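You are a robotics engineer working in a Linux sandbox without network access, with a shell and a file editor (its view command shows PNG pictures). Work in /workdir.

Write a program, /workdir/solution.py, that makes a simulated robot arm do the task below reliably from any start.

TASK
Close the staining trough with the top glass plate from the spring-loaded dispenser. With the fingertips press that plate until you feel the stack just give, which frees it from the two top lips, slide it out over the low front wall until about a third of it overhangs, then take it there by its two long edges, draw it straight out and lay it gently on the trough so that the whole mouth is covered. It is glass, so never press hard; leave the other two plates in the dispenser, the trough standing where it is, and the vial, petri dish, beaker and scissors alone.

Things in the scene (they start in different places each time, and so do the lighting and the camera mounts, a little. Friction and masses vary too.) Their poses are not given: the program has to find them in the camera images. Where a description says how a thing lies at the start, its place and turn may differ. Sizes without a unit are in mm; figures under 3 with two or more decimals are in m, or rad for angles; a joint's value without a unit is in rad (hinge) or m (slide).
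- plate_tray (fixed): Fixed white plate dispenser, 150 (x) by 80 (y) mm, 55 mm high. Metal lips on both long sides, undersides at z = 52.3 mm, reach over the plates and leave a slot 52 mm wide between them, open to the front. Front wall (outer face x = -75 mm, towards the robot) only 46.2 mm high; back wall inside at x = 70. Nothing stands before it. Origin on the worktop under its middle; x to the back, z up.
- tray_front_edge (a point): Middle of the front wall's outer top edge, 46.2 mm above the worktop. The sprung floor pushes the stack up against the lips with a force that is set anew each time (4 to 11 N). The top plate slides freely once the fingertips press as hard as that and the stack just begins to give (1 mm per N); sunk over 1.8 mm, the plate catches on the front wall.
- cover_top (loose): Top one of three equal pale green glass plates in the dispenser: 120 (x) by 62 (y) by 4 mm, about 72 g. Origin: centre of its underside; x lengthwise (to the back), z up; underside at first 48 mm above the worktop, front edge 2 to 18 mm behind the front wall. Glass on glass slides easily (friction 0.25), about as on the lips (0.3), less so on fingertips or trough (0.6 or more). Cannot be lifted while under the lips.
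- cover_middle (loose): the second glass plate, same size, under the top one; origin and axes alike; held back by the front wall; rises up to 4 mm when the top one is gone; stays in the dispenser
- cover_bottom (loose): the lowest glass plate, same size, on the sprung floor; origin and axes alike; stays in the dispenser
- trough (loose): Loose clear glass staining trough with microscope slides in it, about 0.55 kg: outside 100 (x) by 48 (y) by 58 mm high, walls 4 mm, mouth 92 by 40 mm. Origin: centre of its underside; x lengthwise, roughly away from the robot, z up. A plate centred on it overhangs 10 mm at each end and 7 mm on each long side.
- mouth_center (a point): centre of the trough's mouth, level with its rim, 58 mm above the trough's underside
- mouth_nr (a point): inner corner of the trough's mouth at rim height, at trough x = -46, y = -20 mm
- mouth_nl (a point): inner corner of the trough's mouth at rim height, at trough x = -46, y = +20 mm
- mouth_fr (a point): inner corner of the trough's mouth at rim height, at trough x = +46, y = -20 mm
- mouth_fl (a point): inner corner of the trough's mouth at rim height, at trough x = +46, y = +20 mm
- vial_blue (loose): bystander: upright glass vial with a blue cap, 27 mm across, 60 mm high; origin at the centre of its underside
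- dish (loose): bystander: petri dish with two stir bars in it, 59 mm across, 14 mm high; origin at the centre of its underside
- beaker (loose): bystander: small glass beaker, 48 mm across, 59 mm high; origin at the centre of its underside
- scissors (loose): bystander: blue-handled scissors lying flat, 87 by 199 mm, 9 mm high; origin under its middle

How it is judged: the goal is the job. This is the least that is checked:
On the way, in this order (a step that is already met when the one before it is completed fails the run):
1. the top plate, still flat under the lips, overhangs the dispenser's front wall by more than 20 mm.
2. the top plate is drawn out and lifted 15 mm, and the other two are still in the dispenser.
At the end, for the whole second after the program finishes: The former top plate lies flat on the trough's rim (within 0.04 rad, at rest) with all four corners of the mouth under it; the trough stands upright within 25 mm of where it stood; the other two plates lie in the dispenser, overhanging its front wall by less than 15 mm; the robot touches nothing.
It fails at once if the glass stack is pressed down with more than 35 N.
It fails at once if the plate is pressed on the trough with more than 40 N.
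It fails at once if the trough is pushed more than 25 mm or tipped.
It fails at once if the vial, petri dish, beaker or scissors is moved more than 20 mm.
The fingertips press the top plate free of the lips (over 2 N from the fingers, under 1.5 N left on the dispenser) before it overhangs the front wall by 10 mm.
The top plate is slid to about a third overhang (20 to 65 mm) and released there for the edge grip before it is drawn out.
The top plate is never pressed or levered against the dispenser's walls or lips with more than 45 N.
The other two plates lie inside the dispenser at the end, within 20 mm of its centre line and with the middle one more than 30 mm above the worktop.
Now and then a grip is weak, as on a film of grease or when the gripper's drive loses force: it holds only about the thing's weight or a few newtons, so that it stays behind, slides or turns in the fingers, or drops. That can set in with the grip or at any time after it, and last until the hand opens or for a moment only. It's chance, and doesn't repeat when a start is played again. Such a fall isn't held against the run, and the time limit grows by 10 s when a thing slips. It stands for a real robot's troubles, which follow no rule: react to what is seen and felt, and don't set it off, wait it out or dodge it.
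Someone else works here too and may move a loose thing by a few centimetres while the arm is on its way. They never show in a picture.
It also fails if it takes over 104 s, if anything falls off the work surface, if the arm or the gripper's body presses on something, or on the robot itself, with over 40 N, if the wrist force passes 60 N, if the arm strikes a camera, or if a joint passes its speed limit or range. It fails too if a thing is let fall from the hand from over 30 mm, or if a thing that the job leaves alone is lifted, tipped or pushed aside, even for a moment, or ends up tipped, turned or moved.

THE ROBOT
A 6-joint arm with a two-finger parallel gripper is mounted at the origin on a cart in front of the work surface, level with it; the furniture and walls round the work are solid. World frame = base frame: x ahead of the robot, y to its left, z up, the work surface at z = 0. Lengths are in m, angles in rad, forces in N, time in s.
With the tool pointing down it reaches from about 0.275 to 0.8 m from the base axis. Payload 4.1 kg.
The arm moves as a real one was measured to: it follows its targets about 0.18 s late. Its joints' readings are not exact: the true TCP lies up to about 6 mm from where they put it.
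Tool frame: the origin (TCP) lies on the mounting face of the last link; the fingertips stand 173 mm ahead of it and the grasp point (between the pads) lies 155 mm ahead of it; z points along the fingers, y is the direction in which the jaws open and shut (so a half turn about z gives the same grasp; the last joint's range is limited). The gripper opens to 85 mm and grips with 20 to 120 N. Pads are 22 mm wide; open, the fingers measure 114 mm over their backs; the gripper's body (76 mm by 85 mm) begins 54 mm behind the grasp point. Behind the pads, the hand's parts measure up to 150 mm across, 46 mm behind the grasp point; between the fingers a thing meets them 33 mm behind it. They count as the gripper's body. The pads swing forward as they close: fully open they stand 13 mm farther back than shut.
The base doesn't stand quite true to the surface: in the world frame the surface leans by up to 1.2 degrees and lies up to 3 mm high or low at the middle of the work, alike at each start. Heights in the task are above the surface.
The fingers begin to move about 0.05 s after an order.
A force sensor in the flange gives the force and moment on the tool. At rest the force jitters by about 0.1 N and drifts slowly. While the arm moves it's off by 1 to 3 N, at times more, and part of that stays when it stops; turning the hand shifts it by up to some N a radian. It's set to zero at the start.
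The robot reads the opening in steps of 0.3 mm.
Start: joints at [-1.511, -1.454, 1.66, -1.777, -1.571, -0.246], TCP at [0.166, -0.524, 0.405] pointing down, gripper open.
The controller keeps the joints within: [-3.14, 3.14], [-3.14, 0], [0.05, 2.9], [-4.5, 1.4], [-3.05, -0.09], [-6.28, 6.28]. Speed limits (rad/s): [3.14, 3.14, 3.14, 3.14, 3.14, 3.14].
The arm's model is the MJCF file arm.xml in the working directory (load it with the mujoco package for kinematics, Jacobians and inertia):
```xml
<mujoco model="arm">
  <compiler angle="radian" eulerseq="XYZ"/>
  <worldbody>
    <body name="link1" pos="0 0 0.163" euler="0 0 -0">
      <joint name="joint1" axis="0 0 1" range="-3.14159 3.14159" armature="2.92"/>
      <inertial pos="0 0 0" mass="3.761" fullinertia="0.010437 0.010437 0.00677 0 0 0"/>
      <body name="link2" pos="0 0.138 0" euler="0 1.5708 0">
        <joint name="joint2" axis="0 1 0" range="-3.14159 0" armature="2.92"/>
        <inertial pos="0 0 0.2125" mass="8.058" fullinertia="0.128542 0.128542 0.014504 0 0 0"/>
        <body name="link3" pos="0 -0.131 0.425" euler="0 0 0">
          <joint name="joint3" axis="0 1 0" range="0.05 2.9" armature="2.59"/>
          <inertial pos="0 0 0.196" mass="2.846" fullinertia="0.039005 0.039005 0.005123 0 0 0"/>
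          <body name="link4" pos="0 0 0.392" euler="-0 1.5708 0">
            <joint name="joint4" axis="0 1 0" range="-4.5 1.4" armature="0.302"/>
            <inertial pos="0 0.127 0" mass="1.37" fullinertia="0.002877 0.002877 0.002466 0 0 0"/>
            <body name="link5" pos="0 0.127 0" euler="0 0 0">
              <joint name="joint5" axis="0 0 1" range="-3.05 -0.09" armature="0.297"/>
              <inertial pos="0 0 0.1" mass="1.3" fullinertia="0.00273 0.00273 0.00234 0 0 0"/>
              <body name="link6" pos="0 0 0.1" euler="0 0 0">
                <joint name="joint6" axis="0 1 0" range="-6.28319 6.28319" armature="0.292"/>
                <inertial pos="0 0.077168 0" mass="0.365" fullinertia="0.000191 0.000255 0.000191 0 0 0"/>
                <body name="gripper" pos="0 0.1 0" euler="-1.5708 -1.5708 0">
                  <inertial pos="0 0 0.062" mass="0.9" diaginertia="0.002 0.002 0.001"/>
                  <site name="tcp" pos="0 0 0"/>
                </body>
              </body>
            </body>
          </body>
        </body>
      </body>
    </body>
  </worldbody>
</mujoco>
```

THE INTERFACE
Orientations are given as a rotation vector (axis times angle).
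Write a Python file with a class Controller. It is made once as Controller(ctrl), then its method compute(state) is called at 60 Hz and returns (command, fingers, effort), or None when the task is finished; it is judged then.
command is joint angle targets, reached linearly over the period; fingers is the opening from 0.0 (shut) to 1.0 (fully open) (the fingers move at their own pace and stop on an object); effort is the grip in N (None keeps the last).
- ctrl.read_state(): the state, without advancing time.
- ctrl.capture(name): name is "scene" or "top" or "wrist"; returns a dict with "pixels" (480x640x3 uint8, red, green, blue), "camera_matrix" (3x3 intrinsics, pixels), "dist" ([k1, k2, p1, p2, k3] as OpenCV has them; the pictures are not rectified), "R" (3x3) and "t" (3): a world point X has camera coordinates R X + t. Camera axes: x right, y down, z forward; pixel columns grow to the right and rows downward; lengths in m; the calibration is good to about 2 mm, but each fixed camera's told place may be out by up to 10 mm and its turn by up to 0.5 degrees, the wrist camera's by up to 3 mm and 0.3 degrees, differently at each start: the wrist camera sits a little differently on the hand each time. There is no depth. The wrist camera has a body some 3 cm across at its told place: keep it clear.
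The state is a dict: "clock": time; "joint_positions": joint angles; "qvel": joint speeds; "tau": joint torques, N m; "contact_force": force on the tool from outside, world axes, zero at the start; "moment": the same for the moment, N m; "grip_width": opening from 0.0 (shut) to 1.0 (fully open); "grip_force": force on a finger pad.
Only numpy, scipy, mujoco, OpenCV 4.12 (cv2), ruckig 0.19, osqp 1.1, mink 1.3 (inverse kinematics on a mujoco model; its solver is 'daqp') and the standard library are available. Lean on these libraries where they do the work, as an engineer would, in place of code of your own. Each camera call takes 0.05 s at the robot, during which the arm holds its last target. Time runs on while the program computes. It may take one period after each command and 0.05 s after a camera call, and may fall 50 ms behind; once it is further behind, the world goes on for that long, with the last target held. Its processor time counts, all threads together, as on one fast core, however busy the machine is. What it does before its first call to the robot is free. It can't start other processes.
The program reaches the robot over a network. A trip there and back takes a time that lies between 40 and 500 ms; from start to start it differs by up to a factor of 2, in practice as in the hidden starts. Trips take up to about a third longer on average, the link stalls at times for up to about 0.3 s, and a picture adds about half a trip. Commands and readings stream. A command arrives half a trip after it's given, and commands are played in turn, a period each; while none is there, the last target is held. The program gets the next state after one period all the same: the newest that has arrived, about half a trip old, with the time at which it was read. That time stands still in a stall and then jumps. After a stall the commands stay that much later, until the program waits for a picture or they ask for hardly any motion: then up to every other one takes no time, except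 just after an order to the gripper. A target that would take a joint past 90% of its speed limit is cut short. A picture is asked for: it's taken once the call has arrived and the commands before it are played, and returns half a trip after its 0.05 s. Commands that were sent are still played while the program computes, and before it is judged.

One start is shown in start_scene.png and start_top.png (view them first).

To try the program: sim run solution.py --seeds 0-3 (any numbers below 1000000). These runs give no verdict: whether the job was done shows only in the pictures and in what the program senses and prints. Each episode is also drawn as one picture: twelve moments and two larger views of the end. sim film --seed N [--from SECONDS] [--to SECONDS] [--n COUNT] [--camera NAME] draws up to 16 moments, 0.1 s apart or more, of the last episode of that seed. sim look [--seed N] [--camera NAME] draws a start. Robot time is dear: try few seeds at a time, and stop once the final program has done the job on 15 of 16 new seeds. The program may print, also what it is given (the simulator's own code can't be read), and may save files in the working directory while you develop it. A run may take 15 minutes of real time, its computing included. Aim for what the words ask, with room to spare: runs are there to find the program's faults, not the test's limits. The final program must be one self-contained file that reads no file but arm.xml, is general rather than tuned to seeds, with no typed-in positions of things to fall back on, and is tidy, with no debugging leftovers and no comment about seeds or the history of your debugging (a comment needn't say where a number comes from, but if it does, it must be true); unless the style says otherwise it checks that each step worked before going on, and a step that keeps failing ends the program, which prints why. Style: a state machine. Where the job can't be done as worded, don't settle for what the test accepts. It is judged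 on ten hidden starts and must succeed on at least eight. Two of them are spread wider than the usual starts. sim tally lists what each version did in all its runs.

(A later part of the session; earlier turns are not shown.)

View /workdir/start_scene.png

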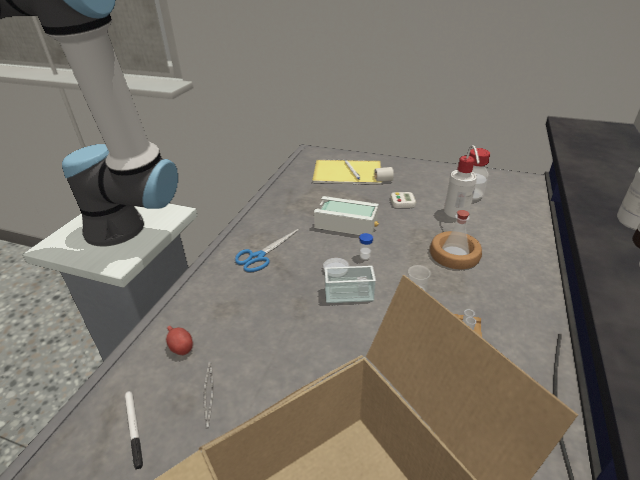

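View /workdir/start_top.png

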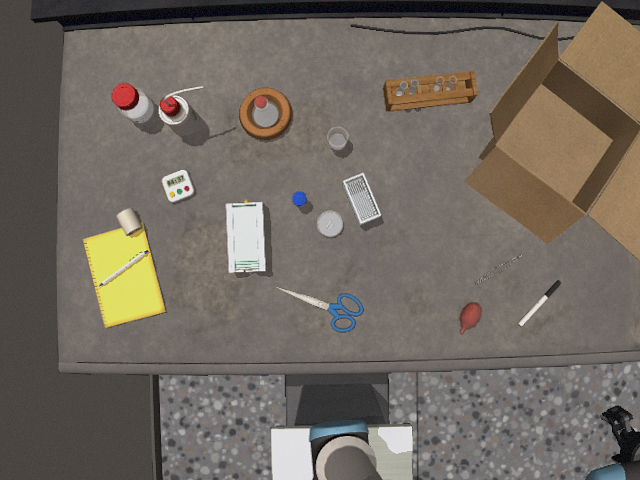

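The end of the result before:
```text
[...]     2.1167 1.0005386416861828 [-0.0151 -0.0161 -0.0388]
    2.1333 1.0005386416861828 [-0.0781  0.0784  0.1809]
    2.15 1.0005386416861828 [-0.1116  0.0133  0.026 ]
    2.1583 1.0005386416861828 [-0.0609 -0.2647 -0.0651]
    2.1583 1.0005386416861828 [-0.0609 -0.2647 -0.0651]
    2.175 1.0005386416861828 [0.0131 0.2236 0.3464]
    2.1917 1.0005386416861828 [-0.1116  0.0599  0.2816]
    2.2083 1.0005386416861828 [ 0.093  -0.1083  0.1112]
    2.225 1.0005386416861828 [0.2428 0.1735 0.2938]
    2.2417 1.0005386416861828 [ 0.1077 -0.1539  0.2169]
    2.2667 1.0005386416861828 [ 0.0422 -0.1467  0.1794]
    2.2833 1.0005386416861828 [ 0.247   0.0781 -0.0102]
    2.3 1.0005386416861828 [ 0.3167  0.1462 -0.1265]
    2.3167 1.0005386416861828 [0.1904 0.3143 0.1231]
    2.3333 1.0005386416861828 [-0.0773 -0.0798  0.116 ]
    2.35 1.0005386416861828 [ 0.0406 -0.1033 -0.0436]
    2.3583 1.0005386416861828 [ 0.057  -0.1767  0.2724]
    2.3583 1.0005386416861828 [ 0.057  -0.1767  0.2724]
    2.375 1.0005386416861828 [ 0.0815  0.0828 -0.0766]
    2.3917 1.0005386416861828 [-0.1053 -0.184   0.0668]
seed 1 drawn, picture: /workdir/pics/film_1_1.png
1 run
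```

```bash
cd /workdir; python -c "
import cv2,numpy as np
ims=[cv2.imread(f'pics/look_{i}.png') for i in range(1,7)]+[cv2.imread('start_top.png')]
P=[((362,201),(187,236)),((248,229),(437,242)),((401,223),(248,239)),((210,223),(408,238)),((394,216),(185,257)),((216,229),(365,247)),((246,237),(362,198))]
r=[np.hstack([cv2.resize(im[p[k][1]-45:p[k][1]+45,p[k][0]-34:p[k][0]+34],None,fx=4,fy=4,interpolation=cv2.INTER_CUBIC) for im,p in zip(ims,P)]) for k in (0,1)]
cv2.imwrite('m.png',np.vstack(r))
"; python -c "import mink,inspect;print(inspect.signature(mink.solve_ik), inspect.signature(mink.FrameTask))"
```

View /workdir/m.png

View /workdir/pics/film_1_1.png

```text
(configuration: mink.configuration.Configuration, tasks: Sequence[mink.tasks.task.BaseTask], dt: float, solver: str, damping: float = 1e-12, safety_break: bool = False, limits: Optional[Sequence[mink.limits.limit.Limit]] = None, constraints: Optional[Sequence[mink.tasks.task.Task]] = None, **kwargs) -> numpy.ndarray (frame_name: 'str | int', frame_type: 'str', position_cost: 'npt.ArrayLike', orientation_cost: 'npt.ArrayLike', gain: 'float' = 1.0, lm_damping: 'float' = 0.0)
```

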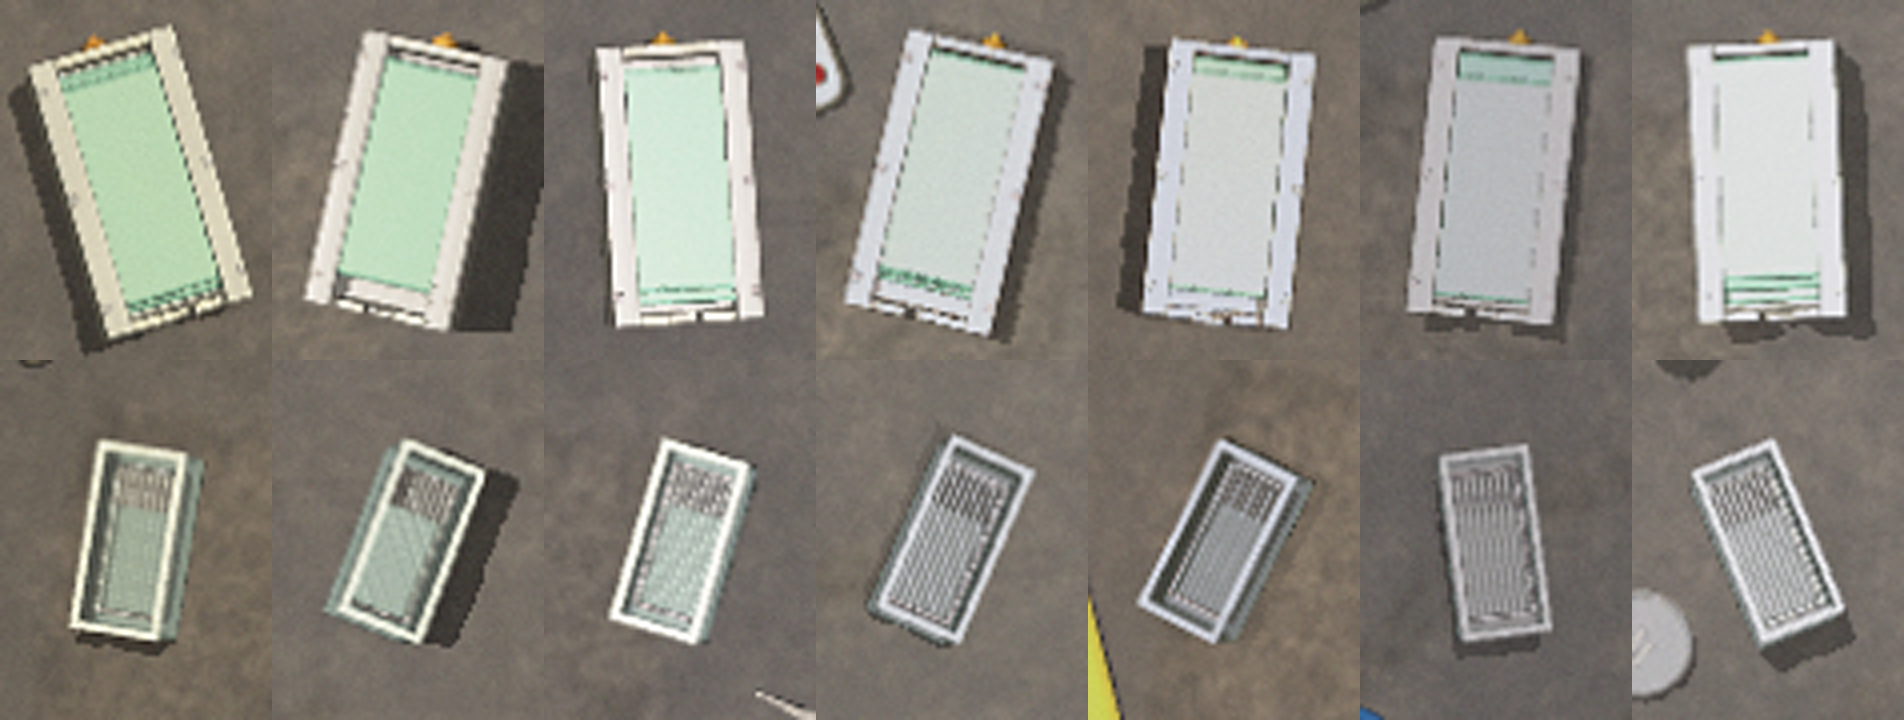

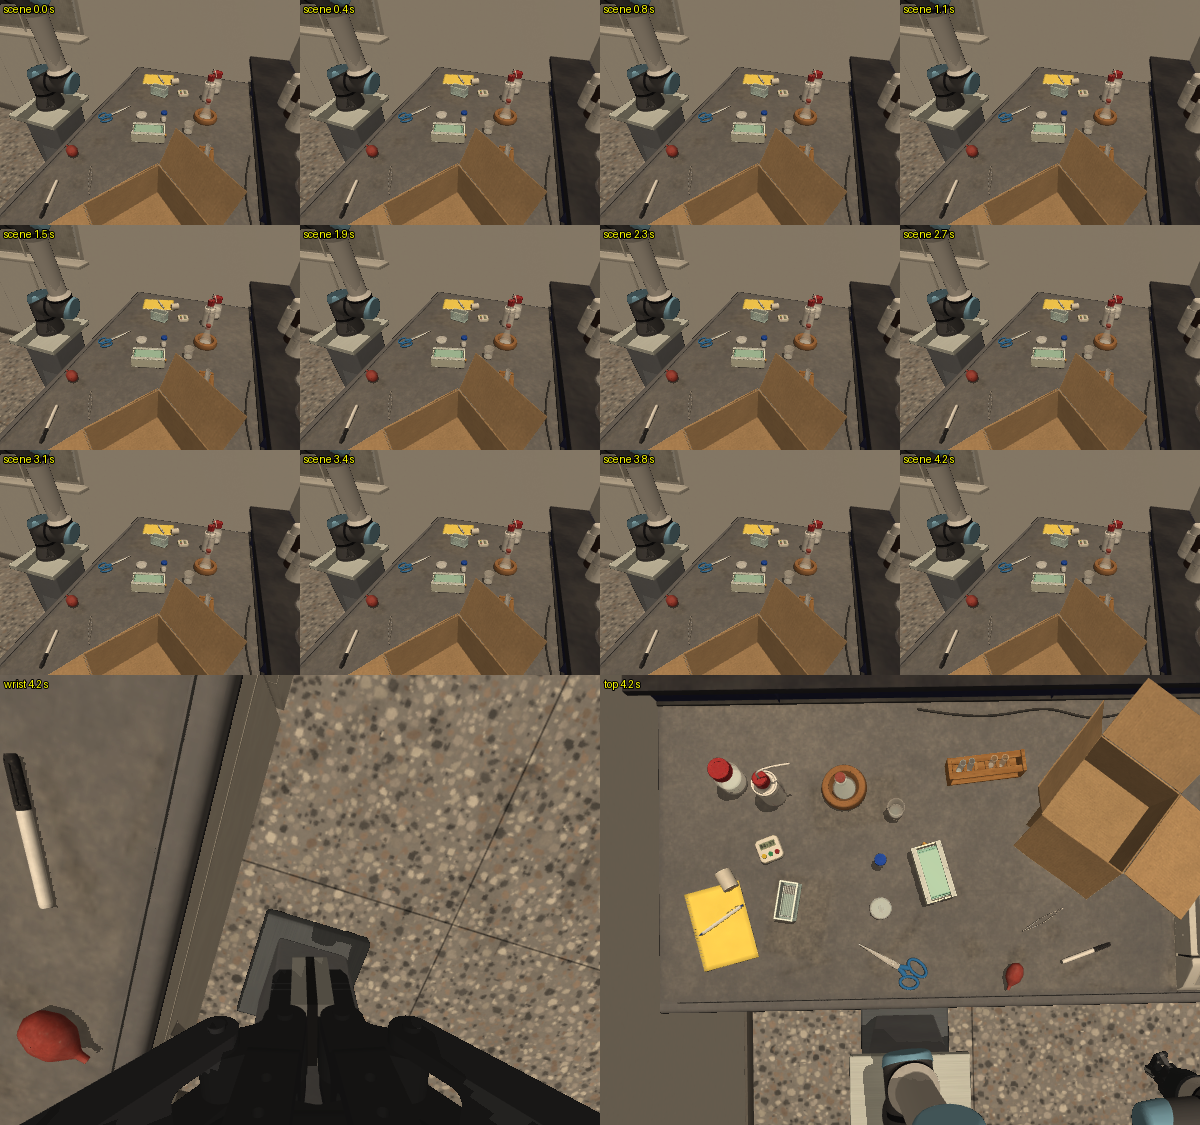

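```bash
cd /workdir; cat > dev/base.py <<'E'
import numpy as np, cv2, mujoco, mink, pickle
from ruckig import Ruckig, InputParameter, Trajectory
from scipy.spatial.transform import Rotation
np.set_printoptions(precision=4,suppress=True,linewidth=160)
cv2.setNumThreads(1)
DT=1/60; TIP=0.173
def rot_z(a): return Rotation.from_euler('z',a).as_matrix()
DOWN=np.diag([1.,-1,-1])
def project(pic,P):
    X=P@np.asarray(pic['R']).T+pic['t']; xy=X[...,:2]/X[...,2:]
    K=pic['camera_matrix']; r2=(xy**2).sum(-1,keepdims=True)
    return xy*(1+pic['dist'][0]*r2)*[K[0,0],K[1,1]]+K[:2,2]
def rectify(pic,img,c,half,z,res):
    xs=np.arange(-half[0],half[0],res)+c[0]; ys=np.arange(-half[1],half[1],res)+c[1]
    X,Y=np.meshgrid(xs,ys); uv=project(pic,np.dstack([X,Y,np.full_like(X,z)])).astype(np.float32)
    return cv2.remap(img,uv,None,cv2.INTER_LINEAR,borderMode=cv2.BORDER_REPLICATE),xs,ys
def coarse(pic,size,z,ridge):
    res=0.002
    g=np.log(pic['pixels'].min(2).astype(np.float32)+10)
    im,xs,ys=rectify(pic,g,(0.55,0),(0.3,0.48),z,res)
    h,w=im.shape; best=(-9,)
    a,b=int(round(size[0]/2/res)),int(round(size[1]/2/res))
    for ang in np.arange(-60,61,3):
        M=cv2.getRotationMatrix2D((w/2,h/2),float(ang),1); M[0,2]+=(h-w)/2
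        r=cv2.warpAffine(im,M,(h,h),borderMode=cv2.BORDER_REPLICATE)
        S=[]
        for ax,off,ln in((0,b,a),(1,a,b)):
            for s in(1,-1):
                inn=np.roll(r,-s*(off-1),ax); out=np.roll(r,-s*(off+1),ax)
                if ridge: out=np.maximum(out,np.roll(r,-s*(off-3),ax))
                e=np.clip(inn-out,-.3,.4)
                S.append(cv2.blur(e,(2*ln-1,1) if ax==0 else (1,2*ln-1)))
        sc=np.min(S,0)+np.mean(S,0); _,v,_,p=cv2.minMaxLoc(sc)
        if v>best[0]:
            u=cv2.invertAffineTransform(M)@[p[0],p[1],1]; best=(v,xs[0]+u[0]*res,ys[0]+u[1]*res,np.radians(ang))
    return np.array(best)
class Base:
    def __init__(s,ctrl):
        s.c=ctrl; s.m=mujoco.MjModel.from_xml_path('arm.xml'); s.cfg=mink.Configuration(s.m); s.d=mujoco.MjData(s.m)
        s.task=mink.FrameTask('tcp','site',1.,1.)
        s.st=ctrl.read_state(); s.q=np.array(s.st['joint_positions']); s.cfg.update(s.q)
        s.pose=s.fk(s.q); s.f=1.; s.e=40; s.log=[]; s.pics={}; s.gen=s.run(); s.tag=''
    def fk(s,q):
        s.d.qpos[:]=q; mujoco.mj_kinematics(s.m,s.d); R=s.d.site_xmat[0].reshape(3,3)
        return np.r_[s.d.site_xpos[0]+TIP*R[:,2],np.arctan2(R[1,0],R[0,0])]
    def set(s,p):
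        s.pose=np.array(p); R=rot_z(p[3])@DOWN
        s.task.set_target(mink.SE3.from_rotation_and_translation(mink.SO3.from_matrix(R),s.pose[:3]-TIP*R[:,2]))
        for _ in range(2): s.cfg.integrate_inplace(mink.solve_ik(s.cfg,[s.task],1.,'daqp',1e-9,limits=[]),1.)
        s.q=s.cfg.q.copy()
    def move(s,g,v=0.35,a=0.8):
        i=InputParameter(4); i.current_position=list(s.pose); i.target_position=list(g)
        i.max_velocity=[v]*3+[1.2]; i.max_acceleration=[a]*3+[3]; i.max_jerk=[5]*3+[20]
        from ruckig import Synchronization
        i.synchronization=Synchronization.Phase
        T=Trajectory(4); Ruckig(4).calculate(i,T)
        for t in np.arange(DT,T.duration+DT,DT):
            s.set(T.at_time(min(t,T.duration))[0]); yield
    def wait(s,t):
        for _ in range(int(t/DT)): yield
    def snap(s,name,cam='wrist'):
        p=dict(s.c.capture(cam)); p['q']=s.c.read_state()['joint_positions']; p['pose']=s.pose.copy(); s.pics[name]=p; return p
    def compute(s,st):
        s.st=st; s.now=s.fk(st['joint_positions']); s.F=np.array(st['contact_force'])
        s.log.append(np.r_[st['clock'],s.pose,s.now,s.F,st['moment'],st['grip_width'],st['grip_force']])
        try: next(s.gen)
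        except StopIteration:
            import time
            n=f'data/{s.name}_{int(abs(s.key)*1e4)}.pkl'; print(n); pickle.dump((s.pics,np.array(s.log)),open(n,'wb')); return None
        return s.q,s.f,s.e
E
cat > dev/t0.py <<'E'
from base import *
import time
c=pickle.load(open('data/p0_top.pkl','rb')); out=[]
for f in [f'pics/look_{i}.png' for i in range(1,7)]+['start_top.png']:
    c['pixels']=cv2.imread(f)[...,::-1].copy(); t=time.time()
    a=coarse(c,(.15,.08),.055,0); b=coarse(c,(.1,.048),.058,1); print(a,b,project(c,np.array([[a[1],a[2],.055],[b[1],b[2],.058]])).round().ravel(),time.time()-t)
E
PYTHONPATH=dev python dev/t0.py
```

```text
Traceback (most recent call last):
  File "/workdir/dev/t0.py", line 1, in <module>
    from base import *
  File "/workdir/dev/base.py", line 1, in <module>
    import numpy as np, cv2, mujoco, mink, pickle
ModuleNotFoundError: No module named 'cv2'
```

```bash
cd /workdir; echo $PYTHONPATH; python dev/t0.py
```

```text
[ 0.7357  0.6208 -0.0556  0.2618] [ 0.5472  0.5543  0.3213 -0.1571] [362. 201. 184. 236.] 0.7366132736206055
[ 0.3191  0.5672  0.1879 -0.2618] [ 0.4304  0.5318 -0.213  -0.4189] [247. 229. 438. 242.] 0.6800129413604736
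[ 0.4618  0.5731 -0.135   0.0524] [ 0.2457  0.546   0.1884 -0.3142] [400. 223. 247. 239.] 0.7367489337921143
[ 0.561   0.5807  0.2692 -0.2618] [ 0.5076  0.5416 -0.1517 -0.4189] [209. 223. 409. 238.] 0.7234797477722168
[ 0.3074  0.5872 -0.1233 -0.1571] [ 0.1782  0.5202  0.3204 -0.4712] [395. 216. 185. 252.] 0.7587316036224365
[ 0.2694  0.5688  0.2554 -0.1047] [ 0.2843  0.5238 -0.057   0.1047] [215. 228. 364. 247.] 0.6765034198760986
[0.358  0.5499 0.1923 0.0524] [ 0.2575  0.6284 -0.0535  0.3665] [245. 237. 361. 197.] 0.8124816417694092
```

```bash
cd /workdir; cat > dev/p1b.py <<'E'
class Controller(Base):
    name='p1'
    def run(s):
        top=s.snap('top','top')
        a=coarse(top,(.15,.08),.055,0); b=coarse(top,(.1,.048),.058,1); print(a,b); s.key=a[1]
        def at(o,x,y,z,dy=0): return np.r_[o[1:3]+rot_z(o[3])[:2,:2]@[x,y],z,o[3]+dy]
        yield from s.move([0.36,-0.25,0.25,-0.5])
        yield from s.move(at(b,-0.03,0,0.18)); yield from s.wait(.5); s.snap('tr_hi')
        yield from s.move(at(b,-0.04,0,0.10)); yield from s.wait(.5); s.snap('tr_lo')
        yield from s.move(at(b,-0.04,0,0.15))
        yield from s.move(at(a,-0.04,0,0.16)); yield from s.wait(.5); s.snap('ty_hi')
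        yield from s.move(at(a,-0.06,0,0.10)); yield from s.wait(.5); s.snap('ty_lo')
        s.f=0
        yield from s.move(at(a,0.015,0,0.066)); yield from s.wait(1); s.snap('ty_press')
        for x in (0.015,):
            yield from s.wait(.5)
            F0=np.mean([l[11] for l in s.log[-25:]])
            while s.F[2]-F0<13 and s.pose[2]>0.035:
                s.set(s.pose-[0,0,0.002*DT,0]); yield
            yield from s.wait(1)
            for i in range(240):
                s.set(s.pose+[0,0,0.002*DT,0]); yield
            yield from s.wait(1)
E
cat dev/base.py dev/p1b.py > p1.py; sim run p1.py --seeds 1,6
```

```text
seed 1: ran (32.65 s, 0.46 s of it while the program computed)
  peaks (forces smoothed over 0.04 s; joint_speed as a share of its limit): {'wrist_N': 30.04, 'joint_speed': 0.31}
  printed:
    [ 0.7316  0.6208 -0.0556  0.2618] [ 0.5455  0.5543  0.3213 -0.1571]
    data/p1_6207.pkl
seed 6: ran (34.88 s, 0.4 s of it while the program computed)
  peaks (forces smoothed over 0.04 s; joint_speed as a share of its limit): {'wrist_N': 13.85, 'joint_speed': 0.28}
  printed:
    [ 0.7308  0.5731  0.2491 -0.0524] [ 0.4481  0.5412 -0.0723  0.1571]
    data/p1_5730.pkl
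seed 1 drawn, picture: /workdir/pics/film_3_1.png
seed 6 drawn, picture: /workdir/pics/film_3_6.png
2 run
```

```bash
cd /workdir; python -c "import matplotlib" ; python -c "
import pickle,cv2,numpy as np
np.set_printoptions(precision=2,suppress=True,linewidth=160)
rows=[]
for f in ['6207','5730']:
    P,L=pickle.load(open(f'data/p1_{f}.pkl','rb'))
    ims=[P[k]['pixels'][...,::-1] for k in ['tr_hi','tr_lo','ty_hi','ty_lo','ty_press','top']]
    cv2.imwrite(f'm{f}.png',np.vstack([np.hstack(ims[:3]),np.hstack(ims[3:])]))
    i=np.argmax(L[:,3]<0.0659)
    for l in L[i::12]: print(round(l[0],2),l[[3,7]]*1000,(l[5:7]-l[1:3])*1000,l[9:12],l[12:15],l[15:])
"
```

View /workdir/m6207.png

View /workdir/m5730.png

```text
16.56 [65.87 66.  ] [ 0. -0.] [ 0.94  7.12 -0.35] [ 0.04 -0.01  0.12] [0. 0.]
16.77 [65.47 66.  ] [ 0. -0.] [0.75 6.97 0.1 ] [ 0.04 -0.01  0.12] [0. 0.]
16.98 [65.07 66.  ] [0.   0.01] [1.   6.99 0.16] [ 0.04 -0.01  0.12] [0. 0.]
17.14 [64.67 65.95] [0. 0.] [ 0.95  7.05 -0.03] [ 0.04 -0.01  0.12] [0. 0.]
17.33 [64.27 65.59] [0.   0.01] [ 0.59  7.27 -0.18] [ 0.05 -0.    0.12] [0. 0.]
17.56 [63.87 65.13] [-0.    0.01] [0.85 7.24 0.03] [ 0.05 -0.01  0.12] [0. 0.]
17.76 [63.47 64.74] [0.   0.01] [1.18 7.55 0.09] [ 0.03 -0.01  0.13] [0. 0.]
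17.98 [63.07 64.32] [ 0. -0.] [1.01 7.46 0.36] [ 0.04 -0.01  0.12] [0. 0.]
18.18 [62.67 63.9 ] [-0. -0.] [1.12 7.2  0.25] [ 0.05 -0.01  0.12] [0. 0.]
18.38 [62.27 63.51] [-0. -0.] [1.22 7.19 0.67] [ 0.04 -0.01  0.13] [0. 0.]
18.57 [61.87 63.14] [-0. -0.] [0.86 7.39 0.68] [ 0.04 -0.02  0.12] [0. 0.]
18.74 [61.47 62.78] [-0. -0.] [1.09 7.43 0.33] [ 0.04 -0.01  0.12] [0. 0.]
18.97 [61.07 62.37] [ 0.   -0.01] [1.34 7.08 0.26] [ 0.04 -0.02  0.12] [0. 0.]
19.18 [60.67 61.96] [ 0. -0.] [1.16 7.08 0.46] [ 0.05 -0.02  0.12] [0. 0.]
19.38 [60.27 61.52] [-0.   -0.01] [1.3  6.97 0.27] [ 0.04 -0.01  0.12] [0. 0.]
19.56 [59.87 61.15] [-0.01 -0.  ] [1.34 7.02 0.17] [ 0.04 -0.02  0.12] [0. 0.]
19.74 [59.47 60.81] [ 0. -0.] [1.05 6.88 0.43] [ 0.05 -0.01  0.12] [0. 0.]
19.98 [59.07 60.32] [0.   0.01] [1.11 6.98 0.14] [ 0.04 -0.01  0.12] [0. 0.]
20.15 [58.67 59.96] [-0. -0.] [0.98 7.03 0.02] [ 0.04 -0.    0.13] [0. 0.]
20.38 [58.27 59.54] [-0.  0.] [1.11 6.92 0.26] [ 0.04 -0.    0.13] [0. 0.]
20.53 [57.87 59.22] [0. 0.] [1.23 7.13 0.12] [ 0.04 -0.01  0.12] [0. 0.]
20.77 [57.47 58.72] [0.   0.01] [1.39 6.99 0.58] [ 0.04 -0.02  0.12] [0. 0.]
20.93 [57.07 58.39] [ 0. -0.] [1.37 6.98 0.22] [ 0.04 -0.01  0.12] [0. 0.]
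21.18 [56.67 58.05] [ 0.06 -0.01] [0.46 7.59 3.09] [0.12 0.3  0.12] [0.   1.46]
21.32 [56.27 57.94] [ 0.11 -0.03] [-0.68  7.55  5.43] [0.19 0.57 0.13] [0.   2.59]
21.57 [55.87 57.26] [ 0.08 -0.17] [1.48 5.88 0.95] [-0.28 -0.11  0.13] [-0.    0.63]
21.76 [55.47 56.91] [ 0.07 -0.17] [1.51 6.36 1.26] [-0.29 -0.11  0.13] [-0.    0.64]
21.97 [55.07 56.47] [ 0.07 -0.17] [1.54 6.23 0.9 ] [-0.3  -0.1   0.13] [-0.    0.66]
22.14 [54.67 56.11] [ 0.08 -0.19] [1.78 6.32 0.79] [-0.31 -0.11  0.13] [-0.    0.68]
22.38 [54.27 55.64] [ 0.09 -0.19] [1.51 5.68 1.2 ] [-0.32 -0.11  0.14] [-0.   0.7]
22.57 [53.87 55.29] [ 0.09 -0.19] [1.06 6.3  2.28] [-0.3   0.02  0.13] [-0.   1.3]
22.78 [53.47 55.15] [ 0.17 -0.21] [-0.57  6.93  6.46] [-0.18  0.57  0.12] [-0.    3.15]
22.96 [53.07 54.94] [ 0.24 -0.19] [-1.3   7.35  8.1 ] [-0.08  0.64  0.12] [-0.    3.88]
23.17 [52.67 54.68] [ 0.32 -0.17] [-0.75  7.36  9.12] [-0.01  0.59  0.12] [-0.    4.34]
23.31 [52.27 54.41] [ 0.34 -0.17] [-0.95  7.16  9.12] [-0.01  0.61  0.12] [-0.    4.44]
23.58 [51.87 53.85] [ 0.35 -0.17] [-1.46  7.87  9.59] [0.01 0.68 0.12] [-0.    4.68]
23.78 [51.47 53.49] [ 0.35 -0.17] [-1.22  7.72 10.09] [0.01 0.72 0.11] [-0.    4.83]
23.96 [51.07 53.17] [ 0.36 -0.18] [-1.05  7.55  9.86] [0.02 0.75 0.11] [-0.    4.96]
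24.18 [50.67 52.75] [ 0.37 -0.18] [-1.7   7.66 10.68] [0.03 0.79 0.11] [-0.    5.16]
24.34 [50.27 52.44] [ 0.38 -0.18] [-1.63  7.56 10.88] [0.04 0.83 0.11] [-0.    5.28]
24.55 [49.87 52.05] [ 0.38 -0.19] [-1.65  7.83 10.89] [0.04 0.88 0.11] [-0.    5.45]
24.77 [49.47 51.64] [ 0.41 -0.18] [-1.58  7.68 11.49] [0.06 0.85 0.11] [-0.    5.58]
24.98 [49.27 51.43] [ 0.45 -0.19] [-4.18  8.18 15.53] [0.19 1.48 0.13] [-0.    7.72]
25.15 [49.27 51.36] [ 0.48 -0.2 ] [-6.61  8.39 20.34] [0.33 2.15 0.14] [-0.    9.92]
25.36 [49.27 51.28] [ 0.53 -0.21] [-8.99  9.06 24.5 ] [0.48 2.82 0.16] [-0.   12.11]
25.58 [49.27 51.24] [ 0.55 -0.21] [-10.8    9.18  27.48] [0.57 3.29 0.17] [-0.   13.55]
25.75 [49.27 51.23] [ 0.55 -0.21] [-10.86   9.4   27.69] [0.58 3.34 0.17] [-0.   13.66]
25.98 [49.47 51.24] [ 0.56 -0.21] [-10.87   9.45  27.37] [0.58 3.34 0.18] [-0.   13.67]
26.1 [49.87 51.24] [ 0.56 -0.21] [-11.07   9.21  27.73] [0.57 3.35 0.16] [-0.   13.68]
26.38 [50.27 51.24] [ 0.56 -0.21] [-10.74   9.28  27.58] [0.56 3.33 0.18] [-0.   13.64]
26.57 [50.67 51.29] [ 0.54 -0.21] [-9.02  9.13 24.42] [0.47 2.86 0.16] [-0.   12.06]
26.77 [51.07 51.36] [ 0.53 -0.2 ] [-6.4   8.45 20.25] [0.33 2.11 0.14] [-0.    9.85]
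26.93 [51.47 51.43] [ 0.51 -0.2 ] [-3.47  7.91 15.48] [0.17 1.32 0.13] [-0.   7.5]
27.18 [51.87 51.59] [ 0.49 -0.2 ] [-0.83  7.58 11.43] [0.05 0.63 0.11] [-0.   5.5]
27.37 [52.27 51.86] [ 0.48 -0.19] [-0.88  7.59 10.98] [0.04 0.6  0.11] [-0.    5.35]
27.57 [52.67 52.27] [ 0.47 -0.19] [-1.02  7.54 10.33] [0.04 0.55 0.11] [-0.    5.15]
27.72 [53.07 52.63] [ 0.47 -0.18] [-0.58  7.8   9.92] [0.04 0.52 0.1 ] [-0.    4.98]
27.93 [53.47 52.98] [ 0.46 -0.18] [-0.23  7.83  9.75] [0.03 0.48 0.11] [-0.    4.82]
28.15 [53.87 53.41] [ 0.46 -0.17] [0.19 7.92 9.39] [0.02 0.43 0.1 ] [-0.    4.61]
28.35 [54.27 53.79] [ 0.44 -0.17] [0.24 7.52 8.84] [0.01 0.39 0.1 ] [-0.    4.44]
28.52 [54.67 54.11] [ 0.43 -0.17] [0.23 7.45 8.56] [0.01 0.35 0.11] [-0.    4.29]
28.75 [55.07 54.53] [ 0.42 -0.17] [0.55 7.27 8.07] [-0.    0.32  0.11] [-0.    4.11]
28.96 [55.47 54.87] [ 0.4  -0.17] [0.7  7.3  7.34] [-0.03  0.27  0.12] [-0.    3.77]
29.18 [55.87 55.16] [ 0.33 -0.18] [1.   6.87 4.95] [-0.16  0.06  0.12] [-0.    2.52]
29.33 [56.27 55.28] [ 0.27 -0.17] [2.92 6.32 1.2 ] [-0.22 -0.36  0.14] [0.   1.22]
29.58 [56.67 55.47] [ 0.06 -0.19] [ 2.2   5.69 -0.83] [-0.39 -0.23  0.13] [-0.    0.85]
29.78 [57.07 55.81] [ 0.01 -0.2 ] [ 2.02  5.88 -0.83] [-0.4  -0.14  0.14] [-0.    0.83]
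29.98 [57.27 56.17] [ 0.  -0.2] [ 1.76  5.97 -0.9 ] [-0.38 -0.13  0.13] [-0.    0.81]
30.18 [57.27 56.63] [ 0.01 -0.2 ] [ 1.68  6.21 -0.83] [-0.37 -0.12  0.14] [-0.    0.78]
30.38 [57.27 57.01] [ 0.01 -0.18] [ 1.99  6.22 -0.56] [-0.36 -0.12  0.13] [-0.    0.75]
30.53 [57.27 57.21] [ 0.01 -0.18] [ 1.76  6.37 -0.94] [-0.35 -0.11  0.13] [-0.    0.74]
30.7 [57.27 57.25] [ 0.01 -0.18] [ 2.04  6.58 -1.07] [-0.35 -0.13  0.14] [-0.    0.75]
14.93 [65.87 66.  ] [-0. -0.] [-5.7  -1.49  0.14] [-0.04  0.17 -0.12] [0. 0.]
15.11 [65.47 66.  ] [-0. -0.] [-5.86 -0.96  0.07] [-0.04  0.17 -0.12] [0. 0.]
15.33 [65.07 66.  ] [ 0. -0.] [-5.83 -1.34  0.16] [-0.04  0.17 -0.12] [0. 0.]
15.53 [64.67 65.82] [-0.  0.] [-5.51 -1.39  0.28] [-0.04  0.17 -0.13] [0. 0.]
15.69 [64.27 65.54] [0. 0.] [-5.68 -1.28  0.59] [-0.03  0.18 -0.13] [0. 0.]
15.95 [63.87 65.05] [ 0. -0.] [-5.65 -1.17  0.12] [-0.03  0.16 -0.12] [0. 0.]
16.12 [63.47 64.69] [-0.  0.] [-5.48 -1.26  0.33] [-0.04  0.16 -0.12] [0. 0.]
16.28 [63.07 64.37] [-0.  0.] [-5.41 -1.13  0.29] [-0.03  0.17 -0.13] [0. 0.]
16.56 [62.67 63.84] [0. 0.] [-5.22 -0.99  0.52] [-0.03  0.17 -0.12] [0. 0.]
16.75 [62.27 63.44] [-0.  0.] [-5.16 -1.37  0.26] [-0.04  0.17 -0.11] [0. 0.]
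16.94 [61.87 63.04] [-0.  0.] [-5.31 -1.11  0.25] [-0.04  0.17 -0.12] [0. 0.]
17.05 [61.47 62.82] [0. 0.] [-5.38 -1.12  0.44] [-0.03  0.16 -0.12] [0. 0.]
17.33 [61.07 62.3 ] [ 0.01 -0.  ] [-5.44 -0.84  0.08] [-0.02  0.16 -0.12] [0. 0.]
17.51 [60.67 62.06] [0. 0.] [-5.14 -0.96  0.1 ] [-0.03  0.16 -0.12] [0. 0.]
17.73 [60.27 61.59] [-0.  0.] [-5.2 -1.   0. ] [-0.03  0.17 -0.13] [0. 0.]
17.91 [59.87 61.16] [-0.  0.] [-5.69 -0.92  0.21] [-0.02  0.16 -0.12] [0. 0.]
18.16 [59.47 60.61] [-0.  0.] [-5.19 -1.54  0.07] [-0.03  0.16 -0.12] [0. 0.]
18.33 [59.07 60.3 ] [-0.  0.] [-5.45 -1.35  0.24] [-0.03  0.17 -0.13] [0. 0.]
18.55 [58.67 59.83] [-0. -0.] [-5.08 -1.11  0.28] [-0.04  0.17 -0.12] [0. 0.]
18.7 [58.27 59.54] [-0.  0.] [-5.57 -0.95  0.4 ] [-0.04  0.17 -0.12] [0. 0.]
18.95 [57.87 59.05] [-0. -0.] [-5.58 -0.94  0.52] [-0.04  0.17 -0.12] [0. 0.]
19.15 [57.47 58.67] [0. 0.] [-5.58 -0.86  0.43] [-0.03  0.16 -0.13] [0. 0.]
19.33 [57.07 58.27] [-0.  0.] [-5.14 -0.8   0.27] [-0.03  0.16 -0.12] [0. 0.]
19.56 [56.67 57.83] [-0.  0.] [-4.9  -1.19  0.45] [-0.03  0.17 -0.11] [0. 0.]
19.75 [56.27 57.43] [-0. -0.] [-5.17 -0.8   0.71] [-0.05  0.16 -0.11] [0. 0.]
19.96 [55.87 57.02] [-0.  0.] [-5.12 -1.05  0.8 ] [-0.04  0.17 -0.12] [0. 0.]
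20.15 [55.47 56.69] [0. 0.] [-5.17 -0.45  0.85] [-0.04  0.17 -0.12] [0. 0.]
20.32 [55.07 56.33] [0. 0.] [-5.49 -0.79  0.68] [-0.03  0.17 -0.12] [0. 0.]
20.53 [54.67 55.93] [-0.01  0.  ] [-5.67 -0.81  0.78] [-0.04  0.17 -0.11] [0. 0.]
20.73 [54.27 55.62] [0. 0.] [-5.24 -0.72  0.79] [-0.04  0.18 -0.12] [0. 0.]
20.93 [53.87 55.15] [-0. -0.] [-5.29 -1.1   0.58] [-0.04  0.17 -0.13] [0. 0.]
21.14 [53.47 54.68] [ 0. -0.] [-5.2  -0.85  0.41] [-0.04  0.17 -0.11] [0. 0.]
21.35 [53.07 54.24] [0. 0.] [-5.54 -1.08  0.48] [-0.04  0.17 -0.11] [0. 0.]
21.53 [52.67 53.86] [-0.01  0.  ] [-5.38 -1.14  0.67] [-0.04  0.17 -0.12] [0. 0.]
21.75 [52.27 53.43] [-0.01  0.  ] [-5.42 -1.28  1.03] [-0.05  0.17 -0.12] [0. 0.]
21.93 [51.87 53.08] [-0.  0.] [-5.28 -0.67  0.82] [-0.03  0.17 -0.12] [0. 0.]
22.12 [51.47 52.69] [0. 0.] [-5.73 -1.32  0.44] [-0.02  0.17 -0.12] [0. 0.]
22.3 [51.07 52.34] [-0.  0.] [-5.4  -0.72  0.53] [-0.04  0.17 -0.13] [0. 0.]
22.55 [50.67 51.83] [-0.  0.] [-5.34 -0.74  0.04] [-0.03  0.18 -0.13] [0. 0.]
22.74 [50.27 51.47] [-0.  0.] [-5.39 -0.66  0.02] [-0.03  0.17 -0.13] [0. 0.]
22.94 [49.87 51.11] [0. 0.] [-5.68 -0.65  0.32] [-0.03  0.17 -0.13] [0. 0.]
23.12 [49.47 50.7 ] [0. 0.] [-5.39 -0.81  0.17] [-0.04  0.18 -0.12] [0.   0.17]
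23.34 [49.07 50.54] [0.11 0.02] [-6.99 -1.4   4.72] [-0.18  0.64 -0.14] [0.   2.29]
23.53 [48.67 50.34] [0.22 0.03] [-6.96 -1.66  6.18] [-0.19  0.58 -0.13] [0.   2.94]
23.75 [48.27 50.  ] [0.26 0.04] [-6.97 -1.68  6.61] [-0.2   0.59 -0.13] [0.   3.17]
23.94 [47.87 49.61] [0.28 0.04] [-6.75 -1.73  6.9 ] [-0.22  0.61 -0.13] [0.   3.35]
24.16 [47.47 49.24] [0.3  0.04] [-6.83 -1.92  7.45] [-0.24  0.63 -0.13] [0.   3.54]
24.35 [47.07 48.86] [0.31 0.04] [-6.79 -1.67  7.59] [-0.25  0.65 -0.12] [0.   3.72]
24.53 [46.67 48.57] [0.32 0.04] [-7.33 -1.91  8.14] [-0.26  0.69 -0.12] [0.   3.86]
24.75 [46.27 48.12] [0.33 0.04] [-6.98 -1.86  8.53] [-0.28  0.73 -0.11] [0.   4.08]
24.95 [45.87 47.76] [0.36 0.05] [-7.34 -2.01  8.92] [-0.29  0.71 -0.12] [0.   4.25]
25.15 [45.47 47.42] [0.38 0.05] [-7.15 -1.84  9.47] [-0.3   0.74 -0.12] [0.   4.41]
25.33 [45.07 47.11] [0.39 0.05] [-7.4  -1.99 10.05] [-0.31  0.78 -0.12] [0.   4.58]
25.55 [44.67 46.66] [0.4  0.04] [-7.55 -1.96  9.86] [-0.33  0.83 -0.12] [0.   4.79]
25.74 [44.27 46.3 ] [0.43 0.05] [-7.64 -1.5  10.45] [-0.31  0.79 -0.12] [0.   4.97]
25.93 [43.87 45.95] [0.45 0.05] [-7.54 -1.7  10.35] [-0.32  0.81 -0.11] [0.   5.13]
26.08 [43.47 45.72] [0.46 0.06] [-7.7  -1.83 10.98] [-0.32  0.83 -0.12] [0.   5.25]
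26.35 [43.07 45.2 ] [0.47 0.06] [-7.77 -2.17 11.33] [-0.35  0.87 -0.12] [0.   5.49]
26.55 [42.67 44.82] [0.48 0.06] [-8.22 -1.93 12.03] [-0.38  0.93 -0.13] [0.   5.69]
26.72 [42.27 44.5 ] [0.5  0.05] [-7.5  -2.07 12.32] [-0.35  0.88 -0.12] [0.   5.83]
26.94 [41.87 44.11] [0.54 0.07] [-8.05 -1.96 12.53] [-0.35  0.9  -0.12] [0.   6.04]
27.15 [41.47 43.71] [0.56 0.07] [-7.82 -2.02 12.81] [-0.37  0.92 -0.12] [0.   6.23]
27.33 [41.43 43.39] [0.58 0.08] [-7.76 -2.28 13.48] [-0.38  0.94 -0.12] [0.   6.39]
27.51 [41.43 43.07] [0.59 0.08] [-8.18 -2.08 13.34] [-0.38  0.95 -0.11] [0.   6.53]
27.75 [41.43 42.69] [0.61 0.08] [-8.34 -2.16 14.07] [-0.39  0.97 -0.13] [0.   6.71]
27.9 [41.43 42.62] [0.61 0.08] [-8.46 -2.14 14.22] [-0.39  0.99 -0.12] [0.   6.73]
28.14 [41.43 42.6 ] [0.61 0.08] [-8.44 -2.16 14.26] [-0.39  0.99 -0.12] [0.   6.74]
28.32 [41.8 42.6] [0.61 0.08] [-8.19 -2.05 13.85] [-0.39  0.99 -0.12] [0.   6.74]
28.52 [42.2 42.6] [0.61 0.08] [-8.2  -2.09 14.05] [-0.4   0.99 -0.12] [0.   6.74]
28.75 [42.6  42.66] [0.61 0.07] [-8.23 -2.14 13.72] [-0.38  0.97 -0.11] [0.   6.68]
28.92 [43.   42.91] [0.6  0.08] [-8.02 -2.33 13.07] [-0.36  0.94 -0.12] [0.   6.55]
29.16 [43.4  43.35] [0.6  0.08] [-8.02 -2.19 12.66] [-0.34  0.88 -0.12] [0.   6.33]
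29.34 [43.8  43.68] [0.59 0.08] [-7.97 -1.98 12.33] [-0.31  0.83 -0.12] [0.   6.17]
29.55 [44.2  44.08] [0.58 0.09] [-7.81 -1.84 11.97] [-0.3   0.77 -0.12] [0.   5.98]
29.73 [44.6  44.44] [0.58 0.09] [-7.41 -1.7  11.63] [-0.28  0.73 -0.11] [0.   5.81]
29.94 [45.   44.82] [0.57 0.09] [-7.44 -1.5  11.26] [-0.25  0.7  -0.12] [0.   5.61]
30.14 [45.4  45.18] [0.56 0.09] [-6.96 -1.54 11.27] [-0.23  0.65 -0.12] [0.   5.44]
30.34 [45.8  45.57] [0.55 0.09] [-6.86 -1.54 11.02] [-0.21  0.6  -0.11] [0.   5.25]
30.55 [46.2  45.93] [0.54 0.09] [-6.72 -1.77 10.23] [-0.19  0.56 -0.12] [0.   5.08]
30.75 [46.6  46.33] [0.54 0.09] [-6.88 -1.34  9.55] [-0.16  0.51 -0.12] [0.   4.88]
30.92 [47.   46.66] [0.53 0.1 ] [-6.29 -1.4   9.49] [-0.14  0.48 -0.13] [0.   4.73]
31.13 [47.4  47.02] [0.52 0.09] [-6.66 -1.39  9.11] [-0.12  0.43 -0.13] [0.   4.54]
31.31 [47.8  47.31] [0.51 0.1 ] [-6.43 -1.02  8.85] [-0.1   0.4  -0.13] [0.   4.39]
31.54 [48.2  47.83] [0.5 0.1] [-6.24 -1.32  8.16] [-0.07  0.35 -0.12] [0.   4.15]
31.75 [48.6  48.21] [0.49 0.11] [-6.39 -0.93  7.72] [-0.04  0.3  -0.13] [0.   3.96]
31.91 [49.   48.51] [0.48 0.1 ] [-6.46 -0.93  7.54] [-0.03  0.26 -0.13] [-0.    3.81]
32.15 [49.4  48.97] [0.47 0.11] [-5.77 -0.71  6.88] [-0.01  0.21 -0.13] [-0.    3.59]
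32.35 [49.43 49.34] [0.46 0.11] [-5.61 -0.6   7.04] [ 0.    0.19 -0.13] [-0.    3.42]
32.54 [49.43 49.67] [0.45 0.11] [-5.29 -0.74  6.43] [ 0.02  0.15 -0.13] [-0.    3.25]
32.73 [49.43 49.99] [0.44 0.11] [-5.51 -0.3   6.21] [ 0.04  0.12 -0.13] [-0.    3.11]
32.94 [49.43 50.07] [0.44 0.11] [-5.38 -0.86  5.92] [ 0.04  0.1  -0.12] [-0.    3.08]
33.12 [49.43 50.09] [0.44 0.11] [-5.15 -0.63  5.92] [ 0.04  0.1  -0.12] [-0.    3.08]
Traceback (most recent call last):
  File "<string>", line 1, in <module>
    import matplotlib
ModuleNotFoundError: No module named 'matplotlib'
```

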